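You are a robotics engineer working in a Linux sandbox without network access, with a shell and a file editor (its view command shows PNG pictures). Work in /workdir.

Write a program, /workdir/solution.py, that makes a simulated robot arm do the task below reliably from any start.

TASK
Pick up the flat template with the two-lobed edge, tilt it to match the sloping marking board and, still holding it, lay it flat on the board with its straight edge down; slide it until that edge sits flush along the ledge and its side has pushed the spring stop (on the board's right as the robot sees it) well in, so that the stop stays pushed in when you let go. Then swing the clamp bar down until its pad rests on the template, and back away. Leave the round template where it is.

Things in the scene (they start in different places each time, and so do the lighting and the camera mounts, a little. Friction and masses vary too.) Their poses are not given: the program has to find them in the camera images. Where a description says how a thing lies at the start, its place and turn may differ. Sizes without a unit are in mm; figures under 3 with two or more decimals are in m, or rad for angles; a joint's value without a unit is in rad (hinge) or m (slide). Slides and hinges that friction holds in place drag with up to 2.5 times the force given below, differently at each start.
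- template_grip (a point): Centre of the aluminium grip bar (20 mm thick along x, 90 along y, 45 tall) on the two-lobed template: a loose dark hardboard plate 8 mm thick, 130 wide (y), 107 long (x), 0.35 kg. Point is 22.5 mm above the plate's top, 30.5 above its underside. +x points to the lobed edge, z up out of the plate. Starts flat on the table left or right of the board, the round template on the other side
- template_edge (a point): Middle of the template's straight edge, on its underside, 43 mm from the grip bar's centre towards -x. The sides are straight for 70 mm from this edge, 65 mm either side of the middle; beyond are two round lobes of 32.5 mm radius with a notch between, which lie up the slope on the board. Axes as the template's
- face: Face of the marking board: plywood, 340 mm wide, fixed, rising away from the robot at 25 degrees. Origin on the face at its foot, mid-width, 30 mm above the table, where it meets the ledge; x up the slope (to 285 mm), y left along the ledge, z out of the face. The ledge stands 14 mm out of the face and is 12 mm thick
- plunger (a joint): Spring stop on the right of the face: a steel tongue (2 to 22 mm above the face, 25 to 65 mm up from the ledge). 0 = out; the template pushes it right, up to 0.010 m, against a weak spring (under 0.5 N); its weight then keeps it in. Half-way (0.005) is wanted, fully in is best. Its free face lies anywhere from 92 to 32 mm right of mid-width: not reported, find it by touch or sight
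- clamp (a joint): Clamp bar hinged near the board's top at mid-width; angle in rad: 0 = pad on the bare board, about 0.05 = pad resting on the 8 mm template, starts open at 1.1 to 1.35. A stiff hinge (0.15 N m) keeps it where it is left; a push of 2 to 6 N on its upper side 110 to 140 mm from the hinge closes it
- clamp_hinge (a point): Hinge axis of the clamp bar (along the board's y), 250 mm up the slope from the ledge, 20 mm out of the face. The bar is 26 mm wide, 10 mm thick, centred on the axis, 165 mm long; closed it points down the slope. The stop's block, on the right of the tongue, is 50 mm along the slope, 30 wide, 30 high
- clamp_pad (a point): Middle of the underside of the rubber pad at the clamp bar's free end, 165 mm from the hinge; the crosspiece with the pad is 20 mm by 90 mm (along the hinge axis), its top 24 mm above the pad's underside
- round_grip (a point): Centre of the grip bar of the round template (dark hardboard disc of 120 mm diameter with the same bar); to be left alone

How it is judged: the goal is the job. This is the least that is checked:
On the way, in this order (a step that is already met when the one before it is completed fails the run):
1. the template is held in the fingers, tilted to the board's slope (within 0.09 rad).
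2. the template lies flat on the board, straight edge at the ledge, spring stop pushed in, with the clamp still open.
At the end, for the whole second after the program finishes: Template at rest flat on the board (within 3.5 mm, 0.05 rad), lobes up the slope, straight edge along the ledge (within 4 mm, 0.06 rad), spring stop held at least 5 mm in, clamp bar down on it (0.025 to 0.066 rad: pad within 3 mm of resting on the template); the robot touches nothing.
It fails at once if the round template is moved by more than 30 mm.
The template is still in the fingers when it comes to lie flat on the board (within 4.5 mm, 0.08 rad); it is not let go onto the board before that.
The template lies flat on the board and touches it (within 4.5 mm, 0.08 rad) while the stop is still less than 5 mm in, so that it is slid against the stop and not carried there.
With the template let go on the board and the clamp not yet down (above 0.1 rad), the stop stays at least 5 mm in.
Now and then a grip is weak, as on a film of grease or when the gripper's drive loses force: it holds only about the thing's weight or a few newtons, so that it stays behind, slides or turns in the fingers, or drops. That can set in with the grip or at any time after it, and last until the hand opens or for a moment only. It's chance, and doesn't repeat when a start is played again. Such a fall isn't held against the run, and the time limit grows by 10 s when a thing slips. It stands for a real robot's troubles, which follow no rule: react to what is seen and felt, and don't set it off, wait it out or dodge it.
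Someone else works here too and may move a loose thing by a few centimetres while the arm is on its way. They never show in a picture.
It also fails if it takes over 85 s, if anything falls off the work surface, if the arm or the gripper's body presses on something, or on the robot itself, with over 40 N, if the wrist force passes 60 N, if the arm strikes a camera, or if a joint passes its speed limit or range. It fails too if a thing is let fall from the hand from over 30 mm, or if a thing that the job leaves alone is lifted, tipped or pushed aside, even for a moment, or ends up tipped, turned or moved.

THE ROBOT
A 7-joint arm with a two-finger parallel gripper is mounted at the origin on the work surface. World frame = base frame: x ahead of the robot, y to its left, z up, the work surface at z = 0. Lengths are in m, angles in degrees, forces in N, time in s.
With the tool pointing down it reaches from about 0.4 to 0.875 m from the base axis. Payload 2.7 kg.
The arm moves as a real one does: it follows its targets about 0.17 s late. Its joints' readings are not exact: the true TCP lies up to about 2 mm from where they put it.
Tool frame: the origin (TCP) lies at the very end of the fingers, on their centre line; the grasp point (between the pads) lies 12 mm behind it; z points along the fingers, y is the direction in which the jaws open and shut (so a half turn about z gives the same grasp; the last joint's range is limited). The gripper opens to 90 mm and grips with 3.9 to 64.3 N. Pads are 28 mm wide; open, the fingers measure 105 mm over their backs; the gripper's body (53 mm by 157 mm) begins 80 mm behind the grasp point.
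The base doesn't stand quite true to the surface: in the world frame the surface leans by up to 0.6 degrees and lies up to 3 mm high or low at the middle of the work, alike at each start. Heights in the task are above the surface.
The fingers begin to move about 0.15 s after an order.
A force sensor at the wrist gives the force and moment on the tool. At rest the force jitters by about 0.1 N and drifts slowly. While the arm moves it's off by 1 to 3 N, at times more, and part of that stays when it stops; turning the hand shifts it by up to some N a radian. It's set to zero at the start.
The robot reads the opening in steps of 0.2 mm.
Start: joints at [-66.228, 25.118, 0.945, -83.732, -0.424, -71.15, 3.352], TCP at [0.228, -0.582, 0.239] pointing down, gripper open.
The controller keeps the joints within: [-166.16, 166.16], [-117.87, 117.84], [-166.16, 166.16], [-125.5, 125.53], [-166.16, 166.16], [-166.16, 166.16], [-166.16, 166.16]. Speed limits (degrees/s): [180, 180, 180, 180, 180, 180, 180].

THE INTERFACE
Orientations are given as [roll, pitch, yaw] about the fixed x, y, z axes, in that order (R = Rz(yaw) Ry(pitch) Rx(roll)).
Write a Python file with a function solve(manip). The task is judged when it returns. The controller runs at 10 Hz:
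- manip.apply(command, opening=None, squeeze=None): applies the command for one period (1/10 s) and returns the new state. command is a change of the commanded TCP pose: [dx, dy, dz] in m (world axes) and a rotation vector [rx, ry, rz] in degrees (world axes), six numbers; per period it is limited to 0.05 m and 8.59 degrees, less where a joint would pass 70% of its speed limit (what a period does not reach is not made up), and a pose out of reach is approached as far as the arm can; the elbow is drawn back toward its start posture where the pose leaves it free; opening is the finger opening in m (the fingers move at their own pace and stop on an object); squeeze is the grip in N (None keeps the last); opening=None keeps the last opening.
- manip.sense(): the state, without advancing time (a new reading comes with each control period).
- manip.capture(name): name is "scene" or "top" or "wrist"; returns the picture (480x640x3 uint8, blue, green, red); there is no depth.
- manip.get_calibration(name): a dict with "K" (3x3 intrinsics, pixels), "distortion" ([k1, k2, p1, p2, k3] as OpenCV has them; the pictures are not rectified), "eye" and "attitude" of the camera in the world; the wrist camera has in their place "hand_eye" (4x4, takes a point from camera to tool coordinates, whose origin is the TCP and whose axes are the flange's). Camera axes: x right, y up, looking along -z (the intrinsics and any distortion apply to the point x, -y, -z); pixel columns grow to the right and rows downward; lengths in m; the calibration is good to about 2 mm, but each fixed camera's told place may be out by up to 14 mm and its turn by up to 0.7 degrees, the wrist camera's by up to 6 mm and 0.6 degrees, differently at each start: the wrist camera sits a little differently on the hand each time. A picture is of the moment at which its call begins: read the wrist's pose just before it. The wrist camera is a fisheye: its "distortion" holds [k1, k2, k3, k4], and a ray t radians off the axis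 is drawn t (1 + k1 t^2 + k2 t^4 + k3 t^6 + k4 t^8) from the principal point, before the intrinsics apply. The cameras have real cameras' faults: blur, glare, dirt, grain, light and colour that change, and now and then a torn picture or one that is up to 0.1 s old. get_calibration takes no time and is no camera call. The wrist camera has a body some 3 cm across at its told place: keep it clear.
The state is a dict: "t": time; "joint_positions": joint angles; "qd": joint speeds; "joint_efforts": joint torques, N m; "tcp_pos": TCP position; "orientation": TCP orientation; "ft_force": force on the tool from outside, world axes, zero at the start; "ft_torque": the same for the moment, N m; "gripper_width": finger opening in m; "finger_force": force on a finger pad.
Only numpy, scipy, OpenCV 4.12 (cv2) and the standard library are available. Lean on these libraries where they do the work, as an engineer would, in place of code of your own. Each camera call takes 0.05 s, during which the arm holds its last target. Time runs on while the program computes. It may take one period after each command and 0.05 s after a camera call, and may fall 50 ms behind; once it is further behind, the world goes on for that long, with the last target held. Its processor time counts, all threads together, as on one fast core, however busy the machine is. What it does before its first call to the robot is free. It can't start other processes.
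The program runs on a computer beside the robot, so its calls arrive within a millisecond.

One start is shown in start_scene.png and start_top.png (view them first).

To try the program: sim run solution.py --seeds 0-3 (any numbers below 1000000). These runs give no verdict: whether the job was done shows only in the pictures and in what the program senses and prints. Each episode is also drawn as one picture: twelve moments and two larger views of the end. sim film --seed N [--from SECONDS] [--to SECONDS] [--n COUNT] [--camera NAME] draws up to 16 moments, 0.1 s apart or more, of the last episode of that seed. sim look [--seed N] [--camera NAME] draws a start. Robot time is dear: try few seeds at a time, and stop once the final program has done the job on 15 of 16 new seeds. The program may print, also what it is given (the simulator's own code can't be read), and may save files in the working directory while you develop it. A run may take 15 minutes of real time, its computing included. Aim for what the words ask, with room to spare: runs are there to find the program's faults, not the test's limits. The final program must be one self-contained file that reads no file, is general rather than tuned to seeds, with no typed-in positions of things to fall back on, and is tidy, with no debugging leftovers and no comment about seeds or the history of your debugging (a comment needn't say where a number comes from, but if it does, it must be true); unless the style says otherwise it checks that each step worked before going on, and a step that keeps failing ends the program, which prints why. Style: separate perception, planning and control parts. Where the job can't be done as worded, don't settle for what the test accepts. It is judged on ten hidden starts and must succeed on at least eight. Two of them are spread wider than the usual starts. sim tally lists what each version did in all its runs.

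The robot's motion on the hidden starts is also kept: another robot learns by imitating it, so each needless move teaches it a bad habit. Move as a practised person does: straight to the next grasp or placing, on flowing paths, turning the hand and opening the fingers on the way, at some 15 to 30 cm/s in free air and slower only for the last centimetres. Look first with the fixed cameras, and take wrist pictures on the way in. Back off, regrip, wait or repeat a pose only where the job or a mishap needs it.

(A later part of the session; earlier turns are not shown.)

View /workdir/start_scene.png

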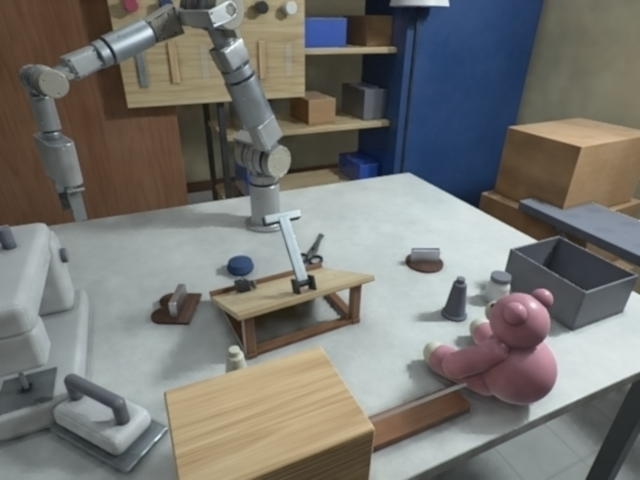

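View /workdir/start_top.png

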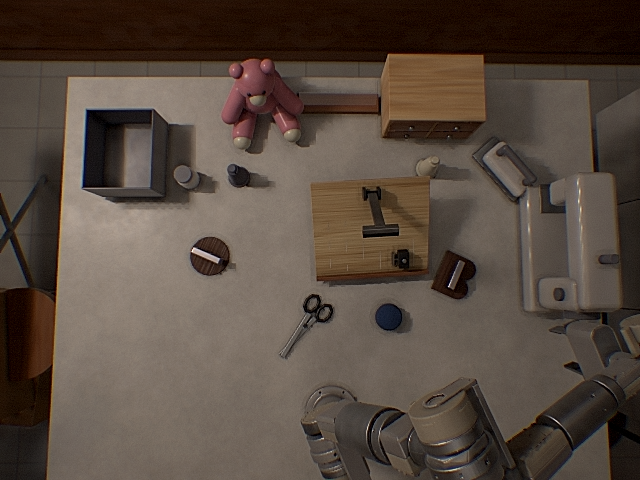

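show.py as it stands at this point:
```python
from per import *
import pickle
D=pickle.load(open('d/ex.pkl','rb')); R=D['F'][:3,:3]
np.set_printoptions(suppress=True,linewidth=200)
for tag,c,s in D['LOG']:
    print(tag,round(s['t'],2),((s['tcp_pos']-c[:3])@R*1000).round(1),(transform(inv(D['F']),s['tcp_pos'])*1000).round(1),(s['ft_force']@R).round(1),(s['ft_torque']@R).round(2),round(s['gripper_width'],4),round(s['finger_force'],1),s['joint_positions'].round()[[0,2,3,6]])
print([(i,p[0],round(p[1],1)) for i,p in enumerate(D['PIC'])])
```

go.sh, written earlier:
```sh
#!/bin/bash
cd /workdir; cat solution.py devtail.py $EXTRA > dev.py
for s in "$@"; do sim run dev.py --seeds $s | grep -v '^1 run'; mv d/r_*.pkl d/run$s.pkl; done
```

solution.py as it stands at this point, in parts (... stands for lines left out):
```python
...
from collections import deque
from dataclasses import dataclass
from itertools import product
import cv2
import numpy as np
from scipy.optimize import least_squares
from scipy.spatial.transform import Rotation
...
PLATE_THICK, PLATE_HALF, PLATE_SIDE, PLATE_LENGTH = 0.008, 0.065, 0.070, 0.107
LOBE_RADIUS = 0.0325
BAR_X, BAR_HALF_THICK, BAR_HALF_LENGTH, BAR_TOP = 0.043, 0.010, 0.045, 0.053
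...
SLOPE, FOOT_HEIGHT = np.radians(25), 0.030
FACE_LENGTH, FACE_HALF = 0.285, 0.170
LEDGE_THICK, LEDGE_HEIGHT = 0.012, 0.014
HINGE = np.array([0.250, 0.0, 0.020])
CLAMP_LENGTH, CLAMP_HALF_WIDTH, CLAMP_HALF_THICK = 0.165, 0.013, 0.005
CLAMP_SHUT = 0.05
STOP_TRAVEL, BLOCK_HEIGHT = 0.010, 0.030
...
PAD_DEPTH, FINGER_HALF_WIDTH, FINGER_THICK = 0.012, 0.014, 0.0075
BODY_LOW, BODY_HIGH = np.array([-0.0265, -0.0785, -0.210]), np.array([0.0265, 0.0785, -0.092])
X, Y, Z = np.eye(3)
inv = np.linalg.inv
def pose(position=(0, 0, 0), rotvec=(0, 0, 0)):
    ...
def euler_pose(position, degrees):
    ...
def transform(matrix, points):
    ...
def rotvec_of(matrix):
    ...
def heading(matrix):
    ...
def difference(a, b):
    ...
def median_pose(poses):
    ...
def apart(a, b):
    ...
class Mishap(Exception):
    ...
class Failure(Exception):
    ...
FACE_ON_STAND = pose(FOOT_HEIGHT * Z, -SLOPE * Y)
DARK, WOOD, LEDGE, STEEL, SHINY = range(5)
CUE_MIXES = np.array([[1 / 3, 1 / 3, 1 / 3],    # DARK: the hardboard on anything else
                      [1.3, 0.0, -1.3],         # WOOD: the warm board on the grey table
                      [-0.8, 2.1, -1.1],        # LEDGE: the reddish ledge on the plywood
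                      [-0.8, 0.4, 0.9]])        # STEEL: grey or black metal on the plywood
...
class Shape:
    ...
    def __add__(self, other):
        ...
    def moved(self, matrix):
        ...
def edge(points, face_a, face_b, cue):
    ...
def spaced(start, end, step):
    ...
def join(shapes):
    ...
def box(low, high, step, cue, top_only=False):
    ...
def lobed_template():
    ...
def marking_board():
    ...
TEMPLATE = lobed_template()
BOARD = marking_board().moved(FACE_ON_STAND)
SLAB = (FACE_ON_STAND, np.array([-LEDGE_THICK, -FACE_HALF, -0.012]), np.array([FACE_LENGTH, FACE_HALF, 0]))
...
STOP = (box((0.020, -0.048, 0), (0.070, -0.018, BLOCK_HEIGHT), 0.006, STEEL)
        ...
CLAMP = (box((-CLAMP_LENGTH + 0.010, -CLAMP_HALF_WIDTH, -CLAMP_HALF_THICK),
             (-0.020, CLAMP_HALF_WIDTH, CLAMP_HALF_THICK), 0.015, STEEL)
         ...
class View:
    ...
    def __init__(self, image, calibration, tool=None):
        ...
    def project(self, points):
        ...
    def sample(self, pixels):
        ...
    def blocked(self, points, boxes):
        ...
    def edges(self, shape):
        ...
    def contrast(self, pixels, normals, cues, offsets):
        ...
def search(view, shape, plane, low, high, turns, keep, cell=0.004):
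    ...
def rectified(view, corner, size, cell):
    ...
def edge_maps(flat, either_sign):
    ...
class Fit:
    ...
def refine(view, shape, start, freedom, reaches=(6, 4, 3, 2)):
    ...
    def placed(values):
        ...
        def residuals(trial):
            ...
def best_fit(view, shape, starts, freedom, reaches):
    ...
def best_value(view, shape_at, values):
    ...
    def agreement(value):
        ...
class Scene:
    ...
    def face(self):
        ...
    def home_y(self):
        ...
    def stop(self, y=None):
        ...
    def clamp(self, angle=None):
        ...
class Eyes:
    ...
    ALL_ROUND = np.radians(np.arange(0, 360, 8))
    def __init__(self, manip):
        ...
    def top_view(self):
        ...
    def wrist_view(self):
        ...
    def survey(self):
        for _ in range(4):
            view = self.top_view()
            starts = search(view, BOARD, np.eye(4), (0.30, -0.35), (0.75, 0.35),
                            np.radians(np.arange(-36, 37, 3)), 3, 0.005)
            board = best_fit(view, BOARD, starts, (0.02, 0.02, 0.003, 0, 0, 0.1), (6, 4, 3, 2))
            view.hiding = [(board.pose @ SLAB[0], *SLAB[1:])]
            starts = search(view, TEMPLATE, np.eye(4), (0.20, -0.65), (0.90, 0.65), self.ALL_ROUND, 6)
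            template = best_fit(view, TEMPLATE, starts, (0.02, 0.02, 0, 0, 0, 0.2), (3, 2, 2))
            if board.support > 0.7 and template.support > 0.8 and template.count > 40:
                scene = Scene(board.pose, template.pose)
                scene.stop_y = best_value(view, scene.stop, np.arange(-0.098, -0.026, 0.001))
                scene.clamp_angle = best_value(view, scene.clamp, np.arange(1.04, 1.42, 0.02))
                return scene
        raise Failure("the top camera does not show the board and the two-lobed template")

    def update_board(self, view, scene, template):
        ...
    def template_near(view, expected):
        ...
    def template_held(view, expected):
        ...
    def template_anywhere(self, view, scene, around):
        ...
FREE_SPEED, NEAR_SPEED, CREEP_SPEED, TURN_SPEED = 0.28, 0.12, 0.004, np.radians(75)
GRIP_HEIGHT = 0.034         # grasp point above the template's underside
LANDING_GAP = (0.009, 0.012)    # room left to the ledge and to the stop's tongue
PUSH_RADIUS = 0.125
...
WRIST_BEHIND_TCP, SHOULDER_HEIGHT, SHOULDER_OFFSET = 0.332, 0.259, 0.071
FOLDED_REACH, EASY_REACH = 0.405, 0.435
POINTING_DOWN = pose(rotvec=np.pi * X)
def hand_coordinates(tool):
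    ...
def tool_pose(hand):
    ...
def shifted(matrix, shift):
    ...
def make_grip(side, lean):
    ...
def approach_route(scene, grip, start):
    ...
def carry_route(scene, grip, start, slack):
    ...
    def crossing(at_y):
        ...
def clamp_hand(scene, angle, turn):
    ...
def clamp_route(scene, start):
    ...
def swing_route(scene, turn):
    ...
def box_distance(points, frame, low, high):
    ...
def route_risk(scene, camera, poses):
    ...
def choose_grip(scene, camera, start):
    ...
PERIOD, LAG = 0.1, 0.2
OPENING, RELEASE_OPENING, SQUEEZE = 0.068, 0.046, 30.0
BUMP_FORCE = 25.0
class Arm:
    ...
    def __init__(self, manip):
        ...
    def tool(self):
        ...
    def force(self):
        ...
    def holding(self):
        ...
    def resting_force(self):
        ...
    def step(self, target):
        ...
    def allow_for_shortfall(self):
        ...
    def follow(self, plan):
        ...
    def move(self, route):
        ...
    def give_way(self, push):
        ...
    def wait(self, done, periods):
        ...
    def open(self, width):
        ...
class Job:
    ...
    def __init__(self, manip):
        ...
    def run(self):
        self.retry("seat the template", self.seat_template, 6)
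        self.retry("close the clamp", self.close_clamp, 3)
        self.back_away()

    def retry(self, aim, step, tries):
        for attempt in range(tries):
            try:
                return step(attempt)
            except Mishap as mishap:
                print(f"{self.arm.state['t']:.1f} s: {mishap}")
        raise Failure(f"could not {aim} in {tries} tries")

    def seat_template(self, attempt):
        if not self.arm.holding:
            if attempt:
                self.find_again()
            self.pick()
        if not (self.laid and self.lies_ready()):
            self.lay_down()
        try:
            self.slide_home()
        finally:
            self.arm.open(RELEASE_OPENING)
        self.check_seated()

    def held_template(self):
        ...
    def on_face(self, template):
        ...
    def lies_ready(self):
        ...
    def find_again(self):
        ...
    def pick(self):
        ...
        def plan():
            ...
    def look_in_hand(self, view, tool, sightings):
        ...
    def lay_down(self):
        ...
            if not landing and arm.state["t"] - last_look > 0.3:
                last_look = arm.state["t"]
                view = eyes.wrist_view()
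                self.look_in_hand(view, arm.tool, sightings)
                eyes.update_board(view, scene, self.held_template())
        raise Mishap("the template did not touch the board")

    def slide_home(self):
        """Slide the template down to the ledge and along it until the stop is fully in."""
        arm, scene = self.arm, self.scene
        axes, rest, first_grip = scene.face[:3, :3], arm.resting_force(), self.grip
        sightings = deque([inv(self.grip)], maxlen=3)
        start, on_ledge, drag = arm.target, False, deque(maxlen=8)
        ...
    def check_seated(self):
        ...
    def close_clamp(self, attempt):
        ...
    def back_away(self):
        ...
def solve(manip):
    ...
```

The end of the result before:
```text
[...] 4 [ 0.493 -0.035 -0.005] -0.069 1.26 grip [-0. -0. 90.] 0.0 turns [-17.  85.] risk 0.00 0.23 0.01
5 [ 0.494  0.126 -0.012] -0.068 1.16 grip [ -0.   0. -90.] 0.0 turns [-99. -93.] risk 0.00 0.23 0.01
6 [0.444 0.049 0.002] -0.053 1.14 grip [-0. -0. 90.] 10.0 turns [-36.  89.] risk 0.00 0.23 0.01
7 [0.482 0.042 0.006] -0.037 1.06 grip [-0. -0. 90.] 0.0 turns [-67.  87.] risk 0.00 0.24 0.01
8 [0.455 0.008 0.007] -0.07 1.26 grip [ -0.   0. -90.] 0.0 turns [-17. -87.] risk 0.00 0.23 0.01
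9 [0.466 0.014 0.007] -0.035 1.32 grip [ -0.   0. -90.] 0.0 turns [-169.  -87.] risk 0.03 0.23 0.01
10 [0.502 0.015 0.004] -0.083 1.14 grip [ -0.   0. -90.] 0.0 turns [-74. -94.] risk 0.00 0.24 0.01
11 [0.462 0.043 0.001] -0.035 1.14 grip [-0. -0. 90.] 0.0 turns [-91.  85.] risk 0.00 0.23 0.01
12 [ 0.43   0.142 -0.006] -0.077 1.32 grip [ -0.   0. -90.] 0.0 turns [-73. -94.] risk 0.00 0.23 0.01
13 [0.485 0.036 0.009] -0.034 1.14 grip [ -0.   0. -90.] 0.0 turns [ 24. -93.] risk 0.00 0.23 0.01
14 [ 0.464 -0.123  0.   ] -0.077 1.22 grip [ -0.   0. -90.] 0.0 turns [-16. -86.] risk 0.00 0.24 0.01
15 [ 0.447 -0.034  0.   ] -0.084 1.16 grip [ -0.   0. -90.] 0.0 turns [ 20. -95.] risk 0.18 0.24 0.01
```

```bash
cd /workdir; python3 - <<'E'
s=open('solution.py').read()
s=s.replace("""                scene.clamp_angle = best_value(view, scene.clamp, np.arange(1.04, 1.42, 0.02))
""","""                scene.clamp_angle = best_value(view, scene.clamp, np.arange(1.04, 1.42, 0.02))
                scene.board[2, 3] = 0   # any height in the fit is an error in the camera's place
""")
open('solution.py','w').write(s)
E
cat > show.py <<'E'
from solution import *
import pickle,sys
np.set_printoptions(suppress=True,linewidth=220,precision=1)
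D=pickle.load(open(f'd/run{sys.argv[1]}.pkl','rb')); a,b=float(sys.argv[2]),float(sys.argv[3]); ev=int(sys.argv[4]) if len(sys.argv)>4 else 1
for tag,c,s,n in D['LOG'][::ev]:
    if not a<=s['t']<=b: continue
    F=n['board']@FACE_ON_STAND; R=F[:3,:3]; T=euler_pose(s['tcp_pos'],s['orientation'])
    d=difference(F,T@inv(n['grip'])) if tag in('lay_down','slide_home','seat_template') else difference(n['template']@n['grip'],T) if tag=='pick' else np.r_[transform(inv(F),s['tcp_pos']),0,0,0]
    print(tag[:5],'%.2f'%s['t'],'cmd',c[:3]@R*1000,'pos',d[:3]*1000,np.degrees(d[3:]).round(),'F',s['ft_force']@R,'w %.1f'%(s['gripper_width']*1000),s['joint_positions'].round()[[2,3,4,6]])
E
./go.sh 1; python3 show.py 1 0 99
```

```text
seed 1: ran (21.34 s, 0.34 s of it while the program computed)
  peaks (forces smoothed over 0.04 s; joint_speed as a share of its limit): {'wrist_N': 30.16, 'joint_speed': 0.54}
  printed:
    0.25
seed 1 drawn, picture: /workdir/pics/film_20_1.png
pick 0.44 cmd [ 1.7  6.7 -0.8] pos [ 914.7  428.5 -215.6] [-0. -0. -6.] F [-0.  -0.1  0. ] w 89.7 [  1. -84.  -0.   3.]
pick 0.54 cmd [ 3.4 13.5 -1.6] pos [ 912.3  427.8 -215. ] [-0. -0. -6.] F [-0.1 -0.4  0.5] w 87.0 [  1. -84.  -0.   4.]
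pick 0.64 cmd [ 5.1 20.2 -2.4] pos [ 903.5  422.8 -214.4] [-0. -0. -6.] F [-0.5 -0.7 -0.6] w 76.7 [  1. -85.  -0.   4.]
pick 0.74 cmd [ 6.7 27.  -3.1] pos [ 888.6  415.5 -214.9] [-0. -0. -6.] F [-0.7  0.1 -0.9] w 69.1 [  1. -88.  -0.   5.]
pick 0.84 cmd [ 6.7 27.  -3.1] pos [ 867.9  405.5 -215.4] [-0. -0. -6.] F [-0.3 -0.2  0.5] w 68.1 [  1. -91.  -0.   7.]
pick 0.94 cmd [ 6.7 27.  -3.1] pos [ 843.8  393.8 -215.9] [-0. -0. -6.] F [-0.5  0.6  0. ] w 68.0 [  0. -94.  -0.   8.]
pick 1.04 cmd [ 6.7 27.  -3.1] pos [ 818.8  381.8 -216.2] [-0. -0. -5.] F [ 0.2 -0.3  1.5] w 68.0 [  0. -97.  -0.  10.]
pick 1.14 cmd [ 6.7 27.  -3.1] pos [ 793.5  369.9 -216.4] [-0. -0. -5.] F [-1.3  0.3 -0.5] w 68.0 [   0. -100.   -0.   12.]
pick 1.24 cmd [ 6.7 27.  -3.1] pos [ 768.3  358.7 -216.6] [-0. -0. -5.] F [-0.3  0.1 -0.2] w 68.0 [   0. -103.   -0.   15.]
pick 1.34 cmd [ 6.7 27.  -3.1] pos [ 743.2  348.6 -216.7] [-0. -0. -5.] F [ 1.  -0.   0.3] w 68.0 [   0. -106.   -0.   18.]
pick 1.44 cmd [ 6.7 27.  -3.1] pos [ 718.2  338.3 -216.7] [-0. -0. -4.] F [ 1.1  0.4 -1.6] w 68.0 [   0. -108.   -0.   20.]
pick 1.54 cmd [ 6.7 27.  -3.1] pos [ 693.   326.1 -216.8] [-0. -0. -4.] F [0.1 0.2 0.4] w 68.0 [   1. -111.   -0.   23.]
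pick 1.64 cmd [ 6.7 27.  -3.1] pos [ 667.8  314.  -216.8] [-0. -0. -4.] F [-1.1  1.8 -0.1] w 68.0 [   2. -113.   -0.   27.]
pick 1.74 cmd [ 6.7 27.  -3.1] pos [ 642.9  302.2 -216.8] [-0.  0. -4.] F [-1.2  0.4 -0.3] w 68.0 [   3. -115.   -0.   30.]
pick 1.84 cmd [ 6.7 27.  -3.1] pos [ 617.7  290.  -216.8] [-0.  0. -3.] F [0.9 0.5 1.7] w 68.0 [   4. -117.   -0.   34.]
pick 1.94 cmd [ 6.7 27.  -3.1] pos [ 592.8  277.5 -216.8] [-0.  0. -3.] F [ 1.2  1.2 -1.1] w 68.0 [   5. -119.    0.   38.]
pick 2.04 cmd [ 6.7 27.  -3.1] pos [ 568.1  264.9 -216.8] [ 0.  0. -3.] F [-0.5  0.4  0.6] w 68.0 [   6. -120.    0.   42.]
pick 2.14 cmd [ 6.7 27.  -3.1] pos [ 543.4  252.1 -216.8] [ 0.  0. -3.] F [-0.1  1.7 -0.4] w 68.0 [   8. -122.    1.   46.]
pick 2.24 cmd [ 6.7 27.  -3.1] pos [ 518.6  239.5 -216.8] [ 0.  0. -3.] F [ 1.1  0.8 -1.2] w 68.0 [   9. -123.    1.   50.]
pick 2.34 cmd [ 6.7 27.  -3.1] pos [ 493.3  227.3 -216.8] [ 0.  0. -2.] F [0.2 0.7 0.4] w 68.0 [  10. -124.    2.   55.]
pick 2.44 cmd [ 6.7 27.  -3.1] pos [ 468.1  215.1 -216.8] [ 0.  0. -2.] F [-0.7 -0.6  0.5] w 68.0 [  11. -124.    2.   59.]
pick 2.54 cmd [ 6.7 27.  -3.1] pos [ 442.9  202.9 -216.8] [ 0.  0. -2.] F [-0.2  0.5  0.3] w 68.0 [  12. -125.    2.   64.]
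pick 2.64 cmd [ 6.7 27.  -3.1] pos [ 417.6  190.7 -216.8] [ 0.  0. -2.] F [0.8 0.1 0.3] w 68.0 [  14. -125.    2.   69.]
pick 2.74 cmd [ 6.7 27.  -3.1] pos [ 392.1  179.7 -216.7] [ 0.  0. -2.] F [ 0.3 -0.5  1.8] w 68.0 [  15. -125.    3.   74.]
pick 2.84 cmd [ 6.7 27.  -3.1] pos [ 366.5  170.6 -216.2] [ 0.  0. -2.] F [-0.1 -0.5 -0. ] w 68.0 [  17. -125.    3.   78.]
pick 2.94 cmd [ 6.7 27.  -3.1] pos [ 341.6  160.2 -216.1] [-0.  0. -1.] F [-0.6 -0.4  1. ] w 68.0 [  19. -124.    3.   83.]
pick 3.04 cmd [ 6.7 27.  -3.1] pos [ 316.4  148.7 -216.3] [-0.  0. -1.] F [-0.8 -1.  -0.2] w 68.0 [  21. -123.    3.   88.]
pick 3.14 cmd [ 6.7 27.  -3.1] pos [ 290.4  136.5 -216.2] [-0.  0. -1.] F [-0.1 -0.1  0.4] w 68.0 [  22. -122.    3.   92.]
pick 3.24 cmd [ 6.4 26.8 -3.7] pos [ 264.9  124.6 -216.2] [-0.  0. -1.] F [-0.7  0.6 -1.3] w 68.0 [  24. -121.    3.   97.]
pick 3.34 cmd [ 4.8 26.1 -6.5] pos [ 240.2  112.4 -215.9] [-0.  0. -0.] F [-1.3 -0.2 -0.1] w 68.0 [  25. -120.    2.  101.]
pick 3.44 cmd [ 3.2 25.4 -9.3] pos [ 215.7  100.4 -213.9] [-0.  0. -0.] F [ 1.  -0.6  1.7] w 68.0 [  26. -118.    1.  105.]
pick 3.54 cmd [  1.5  24.6 -12.1] pos [ 191.7   88.9 -209.1] [-0.  0. -0.] F [-1.8 -0.2  0.1] w 68.0 [  27. -117.    0.  109.]
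pick 3.64 cmd [  0.2  24.1 -14.3] pos [ 168.4   77.7 -201.3] [-0.  0. -0.] F [-0.  -0.4 -1.4] w 68.0 [  28. -116.   -1.  113.]
pick 3.74 cmd [  0.2  24.1 -14.3] pos [ 145.7   67.  -190.6] [-0.  0. -0.] F [ 0.8  0.  -0.2] w 68.0 [  28. -115.   -3.  117.]
pick 3.84 cmd [  0.2  24.1 -14.3] pos [ 123.3   56.6 -178.4] [-0.  0.  0.] F [-0.5  0.5 -0.2] w 68.0 [  28. -114.   -4.  121.]
pick 3.99 cmd [  0.2  24.1 -14.3] pos [  91.8   43.5 -161.3] [-0.  0. -0.] F [-1.4  0.1  0.3] w 68.0 [  28. -112.   -6.  125.]
pick 4.09 cmd [  0.2  24.  -14.3] pos [  72.    36.1 -151.8] [-0.  0. -0.] F [-0.4 -0.2 -0.1] w 68.0 [  28. -111.   -8.  128.]
pick 4.19 cmd [ -1.1  18.  -13.5] pos [  50.2   26.7 -140.5] [-0.  0. -0.] F [-0.7 -0.4  0.3] w 68.0 [  28. -109.   -9.  130.]
pick 4.34 cmd [ -1.6  11.1 -12.7] pos [   7.5   25.  -123.5] [-0.  0.  1.] F [0.1 0.2 0.4] w 68.0 [  27. -107.  -11.  133.]
pick 4.44 cmd [ -2.3   4.3 -12. ] pos [  -2.7   19.4 -114. ] [-0.  0.  1.] F [-0.2 -0.1  0.9] w 68.0 [  26. -106.  -11.  134.]
pick 4.54 cmd [ -3.   -2.6 -11.2] pos [  -9.5   12.9 -102.9] [-0.  0.  1.] F [0.9 0.6 0.5] w 68.0 [  25. -105.  -12.  134.]
pick 4.69 cmd [ -1.7  -2.5 -11.5] pos [ -5.8  11.7 -86.5] [-0.  0. -0.] F [-0.1 -0.8 -0.7] w 68.0 [  23. -105.  -12.  134.]
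pick 4.79 cmd [-1.2 -1.6 -9.6] pos [ -4.9   8.2 -78.2] [ 0.  0. -0.] F [-0.3 -0.   0.7] w 68.0 [  23. -105.  -12.  134.]
pick 4.89 cmd [-0.6 -0.8 -6.8] pos [ -2.9   4.8 -69.3] [ 0.  0. -0.] F [-0.1 -0.2 -0.2] w 68.0 [  21. -105.  -12.  133.]
pick 5.04 cmd [-1.2 -1.2 -5.2] pos [ -4.5  -1.4 -58.3] [0. 0. 0.] F [-0.4  0.1  0.3] w 68.0 [  20. -105.  -12.  133.]
pick 5.14 cmd [-2.4 -1.2 -4.9] pos [ -3.5  -3.  -53.9] [0. 0. 0.] F [ 0.3 -0.1  0.4] w 68.0 [  19. -105.  -12.  132.]
pick 5.24 cmd [-3.7 -1.3 -6.7] pos [ -3.1  -4.2 -49.4] [0. 0. 0.] F [ 0.3  0.9 -0.1] w 68.0 [  19. -105.  -12.  132.]
pick 5.34 cmd [-5.  -1.3 -9.4] pos [ -2.2  -3.5 -42.8] [0. 0. 0.] F [-0.4 -0.3  0.6] w 68.0 [  18. -105.  -12.  132.]
pick 5.44 cmd [-4.6  0.  -9.9] pos [ -0.8  -1.9 -33.5] [0. 0. 0.] F [-0.  -0.2  0. ] w 68.0 [  17. -106.  -12.  131.]
pick 5.54 cmd [-3.3  0.  -7.1] pos [  0.1  -0.7 -22.8] [0. 0. 0.] F [ 0.7 -0.2  0.1] w 68.0 [  16. -106.  -11.  131.]
pick 5.64 cmd [-2.1  0.  -4.4] pos [  0.4  -0.1 -13.3] [-0.  0. -0.] F [ 0.1  0.1 -0.5] w 68.0 [  15. -106.  -11.  131.]
pick 5.74 cmd [-0.8  0.  -1.7] pos [ 0.5  0.2 -6.4] [-0.  0. -0.] F [-0.4  0.4 -0. ] w 68.0 [  14. -106.  -11.  131.]
pick 5.84 cmd [0. 0. 0.] pos [ 0.6  0.4 -2.5] [-0.  0. -0.] F [-0.  -0.  -0.1] w 68.0 [  14. -106.  -11.  130.]
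pick 5.94 cmd [0. 0. 0.] pos [ 1.   1.1 -0.8] [-0.  0. -0.] F [-0.4  0.2  0.1] w 65.5 [  13. -106.  -10.  130.]
pick 6.04 cmd [0. 0. 0.] pos [ 1.5  1.9 -0.1] [-0.  0. -0.] F [-0.1 -0.1  0.3] w 54.9 [  13. -106.  -10.  130.]
pick 6.14 cmd [0. 0. 0.] pos [2.1 2.9 0.4] [-0.  0. -0.] F [-0.4  0.1  0.1] w 43.3 [  12. -106.  -10.  129.]
pick 6.24 cmd [0. 0. 0.] pos [1.8 2.4 0.1] [-0.  0. -0.] F [-0.3  0.4  0.4] w 31.2 [  12. -106.   -9.  129.]
pick 6.34 cmd [0. 0. 0.] pos [ 1.2  1.5 -0.2] [-0.  0. -0.] F [ 0.1  0.5 -1.8] w 19.9 [  11. -106.   -9.  129.]
lay_d 6.44 cmd [ 2.  -0.1  4.6] pos [-58.  285.4  -5.6] [ 2. 25. 10.] F [-2.   0.  -3.4] w 19.9 [  11. -106.   -9.  128.]
lay_d 6.54 cmd [ 4.  -0.2  9.1] pos [-57.1 286.3  -5.1] [ 2. 25. 10.] F [-1.1  0.8 -3.6] w 19.9 [  10. -106.   -8.  128.]
lay_d 6.64 cmd [ 6.1 -0.4 13.7] pos [-56.7 285.   -0.3] [ 2. 25. 10.] F [-2.4 -0.3 -4.1] w 19.9 [  10. -105.   -8.  128.]
lay_d 6.74 cmd [ 8.6 -4.  13.5] pos [-51.2 284.6  10.6] [ 2. 25. 10.] F [-1.8 -0.9 -3. ] w 19.9 [  10. -105.   -7.  127.]
lay_d 6.84 cmd [ 9.2 -7.5  8.7] pos [-41.2 284.8  23.7] [ 2. 24. 10.] F [-2.8  0.6 -5. ] w 19.9 [   9. -105.   -7.  128.]
lay_d 6.94 cmd [  9.8 -11.1   3.8] pos [-29.7 282.8  34.8] [ 2. 22.  8.] F [-1.6  1.3 -1.6] w 19.9 [   7. -106.   -8.  130.]
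lay_d 7.09 cmd [  8.3 -15.6  -1. ] pos [-13.  274.   39.1] [-1. 16.  6.] F [-2.7  0.1 -1.8] w 19.9 [   3. -109.  -11.  135.]
lay_d 7.19 cmd [  5.7 -17.   -0.7] pos [ -3.8 266.   36.1] [-1. 11.  4.] F [-2.5  1.6 -2.7] w 19.9 [  -1. -112.  -15.  140.]
lay_d 7.29 cmd [  3.1 -18.3  -0.5] pos [  3.3 251.5  32.2] [-1.  7.  3.] F [-3.  -1.3 -2.6] w 19.9 [  -7. -115.  -20.  146.]
lay_d 7.44 cmd [  0.5 -19.7  -0.2] pos [  9.2 228.   27.8] [-1.  2.  1.] F [-3.3 -0.4 -1.7] w 19.9 [ -14. -120.  -25.  152.]
lay_d 7.54 cmd [ -0.  -20.    0.1] pos [ 11.5 215.9  26.9] [0. 1. 1.] F [-3.7  0.8 -1.7] w 19.9 [ -17. -122.  -26.  153.]
lay_d 7.64 cmd [ -0.  -20.    0.1] pos [ 12.5 197.5  26.5] [0. 0. 1.] F [-3.4 -0.4 -1.6] w 19.9 [ -19. -123.  -26.  152.]
lay_d 7.79 cmd [ -0.2 -20.    0.2] pos [ 15.6 188.7  24.4] [-0.  0.  0.] F [-3.4 -1.3 -1.1] w 19.9 [ -22. -125.  -21.  146.]
lay_d 7.89 cmd [ -0.3 -20.    0.3] pos [ 15.8 174.8  25.5] [ 0. -0.  0.] F [-3.4  0.7 -2.7] w 19.9 [ -25. -125.  -16.  139.]
lay_d 7.99 cmd [ -0.4 -20.    0.3] pos [ 16.8 157.   27.1] [ 0. -0.  0.] F [-2.9  0.4 -0.8] w 19.9 [ -29. -125.   -8.  130.]
lay_d 8.14 cmd [ -0.4 -20.    0.4] pos [ 16.9 129.4  27.8] [ 1. -0.  0.] F [-2.4 -1.1 -2.1] w 19.9 [ -33. -125.    3.  117.]
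lay_d 8.24 cmd [ -0.4 -20.    0.4] pos [ 16.  116.9  28.2] [ 1. -0.  1.] F [-4.2  1.1 -2.6] w 19.9 [ -34. -125.   10.  109.]
lay_d 8.34 cmd [ -0.4 -20.    0.4] pos [ 17.1 100.1  28.3] [ 1. -0.  1.] F [-3.8 -0.6 -2.5] w 19.9 [ -36. -125.   17.   99.]
lay_d 8.49 cmd [ -0.7 -18.5  -0.4] pos [19.4 67.6 29.4] [ 1. -1.  1.] F [-2.7 -0.4 -2.9] w 19.9 [ -39. -125.   26.   88.]
lay_d 8.59 cmd [ -0.6 -13.5  -1.9] pos [18.9 53.5 29.1] [ 1. -1.  1.] F [-3.8  0.6 -2.5] w 19.9 [ -40. -125.   31.   81.]
lay_d 8.69 cmd [-0.5 -8.5 -2.5] pos [18.8 38.7 27.9] [ 1. -1.  1.] F [-3.7 -0.8 -2.7] w 19.9 [ -41. -125.   35.   75.]
lay_d 8.84 cmd [-0.7 -3.5 -3. ] pos [21.5 23.2 24.9] [ 1. -1.  0.] F [-3.  -1.5 -1.9] w 19.9 [ -41. -125.   40.   68.]
lay_d 8.94 cmd [-0.4  0.  -2.8] pos [21.3 17.8 23. ] [ 0. -1.  0.] F [-3.8 -0.2 -2.6] w 19.9 [ -41. -125.   42.   66.]
lay_d 9.04 cmd [-0.7  0.  -1.8] pos [20.8 12.9 21. ] [ 0. -1. -0.] F [-2.3 -1.3 -2.4] w 19.9 [ -41. -125.   43.   64.]
lay_d 9.19 cmd [-0.9  0.5 -1.3] pos [19.4  2.8 14.6] [ 0. -0. -0.] F [-2.9 -0.4 -2. ] w 19.9 [ -41. -125.   44.   62.]
lay_d 9.29 cmd [-1.   0.9 -0.7] pos [16.9  2.6 12.1] [-0. -0. -0.] F [-3.1  0.3 -2.5] w 19.9 [ -41. -125.   45.   62.]
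lay_d 9.39 cmd [-1.   1.3 -0.2] pos [15.2  3.  10.2] [-0.  0. -0.] F [-3.6 -0.4 -2.4] w 19.9 [ -41. -125.   46.   61.]
lay_d 9.49 cmd [-1.   1.7  0.3] pos [13.4  4.4  8.7] [-0.  0. -0.] F [-3.4 -0.6 -2.8] w 19.9 [ -41. -125.   47.   60.]
lay_d 9.59 cmd [-1.   1.7  0.3] pos [12.4  6.   8.1] [-0.  0. -0.] F [-3.1  0.1 -2.1] w 19.9 [ -41. -125.   48.   59.]
lay_d 9.69 cmd [-0.7  1.2  0.1] pos [12.4  6.1  8.5] [-0. -0. -0.] F [-2.7 -0.3 -2.2] w 19.9 [ -42. -125.   49.   59.]
lay_d 9.79 cmd [-0.5  0.8 -0.1] pos [11.9  6.9  8.9] [-0. -0. -0.] F [-3.2 -0.7 -1.6] w 19.9 [ -42. -125.   49.   58.]
lay_d 9.89 cmd [-0.2  0.4 -0.2] pos [10.8  8.3  9.2] [-0. -0. -0.] F [-3.4 -0.4 -2.2] w 19.9 [ -43. -125.   50.   58.]
lay_d 9.99 cmd [-0.  -0.  -0.4] pos [10.3  9.2  9.2] [-0. -0.  0.] F [-3.6 -0.3 -2.4] w 19.9 [ -43. -125.   50.   58.]
lay_d 10.09 cmd [-0.  -0.  -0.4] pos [10.   9.5  9. ] [-0.  0.  0.] F [-3.1 -0.5 -2.4] w 19.9 [ -43. -125.   50.   58.]
lay_d 10.19 cmd [-0.  -0.  -0.4] pos [9.9 9.6 8.8] [-0.  0.  0.] F [-3.1 -0.3 -2.2] w 19.9 [ -43. -125.   50.   58.]
lay_d 10.29 cmd [-0.  -0.  -0.4] pos [9.8 9.7 8.7] [-0.  0.  0.] F [-3.  -0.6 -2.4] w 19.9 [ -43. -125.   50.   58.]
lay_d 10.39 cmd [-0.  -0.  -0.4] pos [9.8 9.4 8.6] [-0.  0.  0.] F [-3.2 -0.3 -2.3] w 19.9 [ -43. -125.   51.   57.]
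lay_d 10.49 cmd [-0.  -0.  -0.4] pos [9.8 8.3 8.4] [-0.  0. -0.] F [-2.9 -0.5 -2.3] w 19.9 [ -43. -125.   51.   57.]
lay_d 10.59 cmd [-0.  -0.  -0.4] pos [9.4 8.9 7.7] [-0.  0. -0.] F [-2.9 -0.2 -2.5] w 19.9 [ -43. -125.   51.   57.]
lay_d 10.69 cmd [-0.  -0.  -0.4] pos [8.9 9.7 7.1] [-0.  0. -0.] F [-3.2 -0.5 -2.4] w 19.9 [ -42. -125.   51.   57.]
lay_d 10.79 cmd [-0.  -0.  -0.4] pos [9.2 9.7 6.5] [-0.  0. -0.] F [-3.1 -0.2 -1.9] w 19.9 [ -42. -125.   51.   57.]
lay_d 10.89 cmd [-0.  -0.  -0.4] pos [9.2 9.8 6.1] [-0.  0. -0.] F [-4.6  1.1  5.7] w 19.9 [ -42. -125.   51.   57.]
slide 10.99 cmd [-1.8 -2.5  0. ] pos [9.3 9.9 5.8] [-0.  0. -0.] F [-4.5 -0.4  5.5] w 19.9 [ -42. -125.   51.   57.]
slide 11.09 cmd [-1.4 -2.5  0. ] pos [ 9.1 10.6  4.8] [ 0. -0.  0.] F [-4.4  7.4 43.8] w 19.9 [ -42. -125.   53.   55.]
slide 11.19 cmd [-1.2 -2.5  0.4] pos [8.6 9.4 4.7] [ 0. -0.  0.] F [ 0.2  7.8 27.6] w 19.9 [ -43. -125.   55.   53.]
slide 11.29 cmd [-0.9 -2.5  0.4] pos [7.2 6.3 4.8] [ 0. -0.  0.] F [-1.   5.8 20.2] w 19.9 [ -44. -125.   57.   51.]
slide 11.39 cmd [-0.7 -2.4  0.3] pos [6.  3.2 4.9] [-0. -0.  0.] F [-1.6  3.9 13.1] w 19.9 [ -45. -125.   58.   49.]
slide 11.59 cmd [-0.7 -1.9  0.2] pos [ 4.5 -1.4  4.9] [-0. -0. -0.] F [-2.3  2.5  7.7] w 19.9 [ -46. -125.   61.   46.]
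slide 11.69 cmd [-0.7 -1.5  0.1] pos [ 3.9 -2.7  5. ] [-0. -0.  0.] F [-2.9  1.1  1.6] w 19.9 [ -47. -125.   62.   45.]
slide 11.79 cmd [-0.7 -1.2 -0. ] pos [ 2.9 -4.9  5.3] [-0.  0. -0.] F [-3.1  0.1 -2.5] w 19.9 [ -47. -125.   63.   44.]
slide 11.89 cmd [-0.7 -1.  -0.1] pos [ 2.1 -7.   5.7] [-0.  0. -0.] F [-3.  0. -2.] w 19.9 [ -48. -125.   64.   42.]
slide 11.99 cmd [-0.7 -0.8 -0.1] pos [ 1.3 -8.1  6. ] [-0.  0. -0.] F [-2.9 -0.5 -2.4] w 19.9 [ -49. -125.   65.   41.]
slide 12.14 cmd [-0.7 -0.7 -0.1] pos [ 1.1 -9.   5.5] [-1. -0. -0.] F [ 0.6  0.8 -2.5] w 19.9 [ -50. -125.   67.   40.]
slide 12.24 cmd [-0.  -0.7 -0.1] pos [ 1.  -9.3  5.6] [-1. -0. -0.] F [ 3.7  1.7 -2.1] w 19.9 [ -51. -125.   67.   39.]
slide 12.34 cmd [ 0.1 -0.7 -0.1] pos [  0.9 -10.1   5.6] [-1. -0. -0.] F [ 4.7  2.  -1.9] w 19.9 [ -51. -125.   68.   38.]
slide 12.44 cmd [ 0.2 -0.7 -0.1] pos [  0.8 -10.2   5.6] [-1. -0. -0.] F [ 4.9  1.9 -1.1] w 19.9 [ -51. -125.   68.   38.]
slide 12.54 cmd [ 0.2 -0.7 -0.1] pos [  0.8 -10.1   5.6] [-1. -0. -0.] F [ 3.6  0.7 -1.7] w 19.9 [ -51. -125.   68.   38.]
slide 12.69 cmd [ 0.1 -0.7 -0.1] pos [ 1.1 -9.8  5.3] [-1. -0. -0.] F [ 4.   1.5 -0.5] w 19.9 [ -51. -125.   68.   38.]
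slide 12.79 cmd [ 0.2 -0.7 -0. ] pos [  1.  -10.    5.3] [-1. -0. -0.] F [ 4.9  3.  -1.2] w 19.9 [ -51. -125.   68.   37.]
slide 12.89 cmd [ 0.2 -0.7 -0.1] pos [  1.  -10.5   5.2] [-1. -0. -0.] F [ 6.3  5.  -1.4] w 19.9 [ -51. -125.   68.   37.]
slide 12.99 cmd [ 0.3 -0.7 -0.1] pos [  1.  -10.9   5.2] [-1. -0. -0.] F [ 7.8  6.9 -1.1] w 19.9 [ -51. -125.   68.   37.]
slide 13.09 cmd [ 0.3 -0.7 -0.1] pos [  1.  -11.4   5.2] [-1. -0. -0.] F [ 9.2  9.5 -0.9] w 19.9 [ -51. -125.   69.   37.]
slide 13.24 cmd [ 0.4 -0.7 -0.1] pos [  1.  -11.8   5.1] [-1.  0. -0.] F [ 9.2 11.  -0.9] w 19.9 [ -51. -125.   69.   37.]
slide 13.34 cmd [ 0.4 -0.7 -0.1] pos [  1.  -12.    5.2] [-1.  0. -0.] F [ 8.8 12.  -1. ] w 19.9 [ -51. -125.   69.   37.]
slide 13.44 cmd [ 0.4 -0.7 -0.1] pos [  1.1 -12.3   5.2] [-0.  0. -0.] F [ 7.9 12.9 -0.8] w 19.9 [ -51. -125.   69.   37.]
slide 13.54 cmd [ 0.3 -0.7 -0.1] pos [  1.1 -12.7   5.2] [-0.  0. -0.] F [ 7.5 14.3 -0.6] w 19.9 [ -51. -125.   69.   37.]
seat_ 13.64 cmd [0. 0. 0.] pos [  1.1 -13.    5.2] [-0.  0. -0.] F [ 7.  15.4 -0.6] w 19.9 [ -51. -125.   69.   37.]
seat_ 13.74 cmd [0. 0. 0.] pos [  0.7 -14.4   5.2] [-0.  0. -0.] F [-0.8  2.2  0.8] w 22.5 [ -51. -125.   69.   37.]
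seat_ 13.84 cmd [0. 0. 0.] pos [  0.8 -16.2   5.1] [-1.  0. -1.] F [-1.3  0.   0.3] w 32.9 [ -51. -125.   69.   37.]
close 13.99 cmd [-0.2  0.2  3.7] pos [ 39.  -21.5  26.5] [0. 0. 0.] F [-1.6 -0.1  0.9] w 45.1 [ -51. -125.   68.   37.]
close 14.09 cmd [-0.4  0.3  7.5] pos [ 38.7 -21.5  27.1] [0. 0. 0.] F [-1.7  0.3  0.5] w 45.9 [ -51. -125.   68.   37.]
close 14.19 cmd [-0.1  0.6 12.2] pos [ 38.  -21.7  31.8] [0. 0. 0.] F [-0.3 -0.8  0.9] w 45.9 [ -53. -125.   67.   38.]
close 14.29 cmd [ 0.6  1.1 17.6] pos [ 35.9 -21.3  41.5] [0. 0. 0.] F [-2.2 -0.1  1.1] w 45.9 [ -56. -125.   65.   41.]
close 14.39 cmd [ 1.5  1.4 19.3] pos [ 36.  -19.5  55.5] [0. 0. 0.] F [-2.  -0.5  1.3] w 45.9 [ -60. -124.   61.   46.]
close 14.49 cmd [ 2.4  1.8 21. ] pos [ 37.4 -17.4  72.2] [0. 0. 0.] F [-2.3  0.7 -0.1] w 45.9 [ -65. -122.   56.   51.]
close 14.59 cmd [ 2.7  1.9 21.7] pos [ 39.6 -15.2  91.1] [0. 0. 0.] F [-2.1  0.1  0.1] w 45.9 [ -69. -119.   52.   56.]
close 14.69 cmd [ 5.3  1.8 20. ] pos [ 42.8 -13.4 111.6] [0. 0. 0.] F [-1.1 -0.6  0.6] w 45.9 [ -72. -116.   47.   60.]
close 14.79 cmd [ 9.5  1.7 17.1] pos [ 47.3 -10.4 132.2] [0. 0. 0.] F [-0.1 -0.8  0.4] w 45.9 [ -73. -112.   43.   63.]
close 14.89 cmd [13.7  1.6 14.2] pos [ 54.6  -9.7 151.1] [0. 0. 0.] F [-0.3 -0.5  0.6] w 43.4 [ -73. -108.   39.   66.]
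close 14.99 cmd [17.9  1.6 11.3] pos [ 65.9 -11.4 167.9] [0. 0. 0.] F [-0.7 -0.8  1.4] w 33.1 [ -72. -104.   36.   69.]
close 15.09 cmd [19.4  1.5 10.2] pos [ 80.6 -10.2 181.2] [0. 0. 0.] F [-0.6 -0.9  1.2] w 21.2 [ -71. -101.   34.   71.]
close 15.19 cmd [19.4  1.5 10.2] pos [ 98.   -8.7 192.6] [0. 0. 0.] F [-1.7 -0.6 -0.5] w 9.2 [-69. -98.  32.  73.]
close 15.29 cmd [19.5  1.3  7.8] pos [116.8  -7.2 203.1] [0. 0. 0.] F [-1.7  0.4  0.3] w 1.3 [-67. -95.  30.  75.]
close 15.39 cmd [19.6  1.   2.9] pos [136.2  -5.8 211.9] [0. 0. 0.] F [-0.  -0.6  1. ] w 0.5 [-65. -92.  28.  76.]
close 15.49 cmd [19.7  0.6 -2. ] pos [155.8  -4.6 217.6] [0. 0. 0.] F [-0.8 -0.5  1. ] w 0.5 [-63. -88.  27.  77.]
close 15.59 cmd [18.5  0.2 -7.3] pos [175.7  -3.7 219.5] [0. 0. 0.] F [-1.6  0.1  0.5] w 0.5 [-60. -85.  26.  78.]
close 15.69 cmd [ 14.1  -0.  -11.5] pos [195.7  -3.6 218. ] [0. 0. 0.] F [-1.1  0.   0.3] w 0.5 [-57. -83.  26.  79.]
close 15.79 cmd [  9.6   0.  -13.1] pos [212.5  -3.7 210.4] [0. 0. 0.] F [-0.5  0.1  0.2] w 0.5 [-54. -80.  25.  80.]
close 15.89 cmd [  5.2  -0.  -14.7] pos [224.3  -3.6 199.4] [0. 0. 0.] F [-0.4 -0.3 -0. ] w 0.5 [-52. -79.  25.  80.]
close 15.99 cmd [ -1.1  -0.  -13.4] pos [231.1  -3.5 186.6] [0. 0. 0.] F [-0.3 -0.7  0.5] w 0.5 [-49. -78.  25.  80.]
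close 16.09 cmd [ -5.5   0.  -10.3] pos [234.8  -3.4 173.1] [0. 0. 0.] F [-1.6 -1.2 -0.1] w 0.5 [-47. -77.  24.  81.]
close 16.19 cmd [-9.8  0.  -7.7] pos [236.1  -2.6 161.8] [0. 0. 0.] F [-0.4 -0.2  0.7] w 0.5 [-45. -78.  23.  81.]
close 16.29 cmd [-13.9  -0.   -5.6] pos [228.1  -2.2 148.9] [0. 0. 0.] F [0.3 0.2 0. ] w 0.5 [-43. -79.  23.  82.]
close 16.39 cmd [-14.5   0.   -6.3] pos [216.   -1.9 139.9] [0. 0. 0.] F [-0.   0.4 -0.1] w 0.5 [-42. -82.  22.  82.]
close 16.49 cmd [-13.6  -0.   -8.1] pos [203.7  -3.5 133.6] [0. 0. 0.] F [0.4 1.1 2. ] w 0.5 [-41. -84.  21.  83.]
close 16.59 cmd [-12.5   0.   -9.7] pos [190.4  -4.5 126.6] [0. 0. 0.] F [0.5 1.7 1.7] w 0.5 [-40. -87.  20.  83.]
close 16.69 cmd [-11.1  -0.  -11.2] pos [177.5  -4.4 118. ] [0. 0. 0.] F [ 2.  -1.3  0.6] w 0.5 [-39. -89.  20.  83.]
close 16.79 cmd [ -9.6   0.  -12.6] pos [165.4  -3.5 108.1] [0. 0. 0.] F [ 0.8 -1.5  1.2] w 0.5 [-38. -91.  19.  84.]
close 16.89 cmd [ -7.9  -0.  -13.7] pos [154.6  -2.9  96.6] [0. 0. 0.] F [ 1.4 -1.6  0.8] w 0.5 [-36. -93.  19.  84.]
close 16.99 cmd [ -5.6   0.  -11.7] pos [146.2  -2.5  85.2] [0. 0. 0.] F [ 0.6 -1.1  2.1] w 0.5 [-35. -95.  19.  84.]
close 17.09 cmd [-3.6  0.  -9.4] pos [140.3  -2.3  74.7] [0. 0. 0.] F [ 0.7 -1.3  1.5] w 0.5 [-34. -96.  18.  84.]
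close 17.19 cmd [-1.9  0.  -6.3] pos [135.4  -2.   64. ] [0. 0. 0.] F [ 0.6 -0.6  0.6] w 0.5 [-32. -97.  18.  84.]
close 17.29 cmd [-0.6  0.  -2.7] pos [131.4  -1.1  54.9] [0. 0. 0.] F [ 0.9 -1.5  1.3] w 0.5 [-31. -98.  18.  84.]
close 17.39 cmd [-0.4  0.  -1.7] pos [129.1  -0.6  49.1] [0. 0. 0.] F [ 0.4 -1.4  1. ] w 0.5 [-30. -98.  17.  85.]
close 17.49 cmd [-0.1  0.  -0.9] pos [127.9  -0.5  45.5] [0. 0. 0.] F [ 1.2 -0.7  1.7] w 0.5 [-29. -98.  17.  85.]
close 17.59 cmd [-0.1 -0.  -0.6] pos [126.6  -0.5  42.5] [0. 0. 0.] F [0.9 0.2 1.8] w 0.5 [-28. -98.  16.  86.]
close 17.69 cmd [-0.1  0.  -0.6] pos [125.3  -0.6  40.3] [0. 0. 0.] F [0.9 0.3 1.5] w 0.5 [-27. -98.  16.  86.]
close 17.79 cmd [-0.1  0.  -0.6] pos [125.2  -0.6  39.9] [0. 0. 0.] F [0.1 0.  1.2] w 0.5 [-26. -99.  15.  86.]
close 17.89 cmd [-0.1 -0.  -0.6] pos [125.3  -0.6  40. ] [0. 0. 0.] F [-0.5  0.1  0.4] w 0.5 [-25. -99.  15.  87.]
close 17.99 cmd [-0.1 -0.  -0.6] pos [125.9  -0.5  40.1] [0. 0. 0.] F [-0.8 -0.   0.4] w 0.5 [-24. -99.  14.  87.]
close 18.09 cmd [-0.1 -0.  -0.6] pos [126.4  -0.5  39.9] [0. 0. 0.] F [-0.6 -0.3  0.3] w 0.5 [-24. -99.  14.  88.]
close 18.19 cmd [-0.1  0.  -0.6] pos [126.5  -0.4  39.7] [0. 0. 0.] F [-0.7 -0.2  2.3] w 0.5 [-23. -99.  13.  88.]
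close 18.29 cmd [-0.1 -0.  -0.6] pos [126.5  -0.4  39.3] [0. 0. 0.] F [-1.3 -0.3  2.2] w 0.5 [-22. -99.  13.  88.]
close 18.39 cmd [-0.1 -0.  -0.6] pos [126.4  -0.4  38.7] [0. 0. 0.] F [-1.3 -0.4  2.2] w 0.5 [-21. -99.  13.  89.]
close 18.49 cmd [-0.1  0.  -0.6] pos [126.4  -0.5  38.1] [0. 0. 0.] F [-1.9 -0.2  2.6] w 0.5 [ -21. -100.   12.   89.]
close 18.59 cmd [-0.1  0.  -0.6] pos [126.3  -0.5  37.4] [0. 0. 0.] F [-2.1 -0.2  2.3] w 0.5 [ -20. -100.   12.   89.]
close 18.69 cmd [-0.1 -0.  -0.6] pos [126.3  -0.5  36.8] [0. 0. 0.] F [-1.8 -0.5  2.3] w 0.5 [ -20. -100.   11.   90.]
close 18.79 cmd [-0.1 -0.  -0.6] pos [126.3  -0.5  36.3] [0. 0. 0.] F [-1.6 -0.2  5.9] w 0.5 [ -19. -100.   11.   90.]
close 18.89 cmd [-0.1  0.  -0.6] pos [126.3  -0.5  36.3] [0. 0. 0.] F [-1.8 -0.1  9.6] w 0.5 [ -18. -100.   11.   90.]
back_ 18.99 cmd [ 0.  -0.   5.5] pos [126.4  -0.5  36.3] [0. 0. 0.] F [-2.1 -0.2  8.1] w 0.5 [ -18. -100.   10.   91.]
back_ 19.09 cmd [ 0. -0. 11.] pos [127.2  -0.4  37.5] [0. 0. 0.] F [-1.1 -0.6 -0.3] w 0.5 [ -17. -100.   10.   91.]
back_ 19.19 cmd [ 0.  -0.1 16.5] pos [128.4  -0.3  44.1] [0. 0. 0.] F [-1.  -0.6 -0.4] w 0.5 [ -17. -100.    9.   91.]
back_ 19.29 cmd [ 0.1 -0.1 22. ] pos [127.6  -1.5  57.5] [0. 0. 0.] F [-0.6 -0.1 -1.4] w 0.5 [ -17. -101.    9.   92.]
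back_ 19.39 cmd [ 0.1 -0.1 22. ] pos [127.9  -3.4  75.9] [0. 0. 0.] F [-0.4 -1.9 -0.4] w 0.5 [ -17. -101.    8.   93.]
back_ 19.49 cmd [ 0.  -0.1 17.1] pos [128.5  -3.9  96.8] [0. 0. 0.] F [-0.9 -0.2  0.8] w 0.5 [ -17. -101.    7.   94.]
back_ 19.59 cmd [ 0.  -0.  11.6] pos [129.   -4.1 116.2] [0. 0. 0.] F [-1.  -0.7  0.9] w 0.5 [ -17. -101.    6.   94.]
back_ 19.69 cmd [ 0.  -0.   6.1] pos [128.4  -3.6 131.3] [0. 0. 0.] F [-1.2 -0.7  1.6] w 0.5 [ -17. -101.    5.   95.]
back_ 19.79 cmd [ 0.  -0.   0.6] pos [127.7  -2.7 140.9] [0. 0. 0.] F [-0.1 -1.1  0.7] w 0.5 [ -16. -101.    5.   96.]
back_ 19.89 cmd [0. 0. 0.] pos [127.3  -1.1 145.3] [0. 0. 0.] F [-0.6 -0.2  0.5] w 0.5 [ -16. -101.    5.   96.]
back_ 19.99 cmd [0. 0. 0.] pos [127.2   1.2 146.5] [0. 0. 0.] F [-0.9 -0.2  0.4] w 0.5 [ -16. -101.    5.   96.]
```

View /workdir/pics/film_20_1.png

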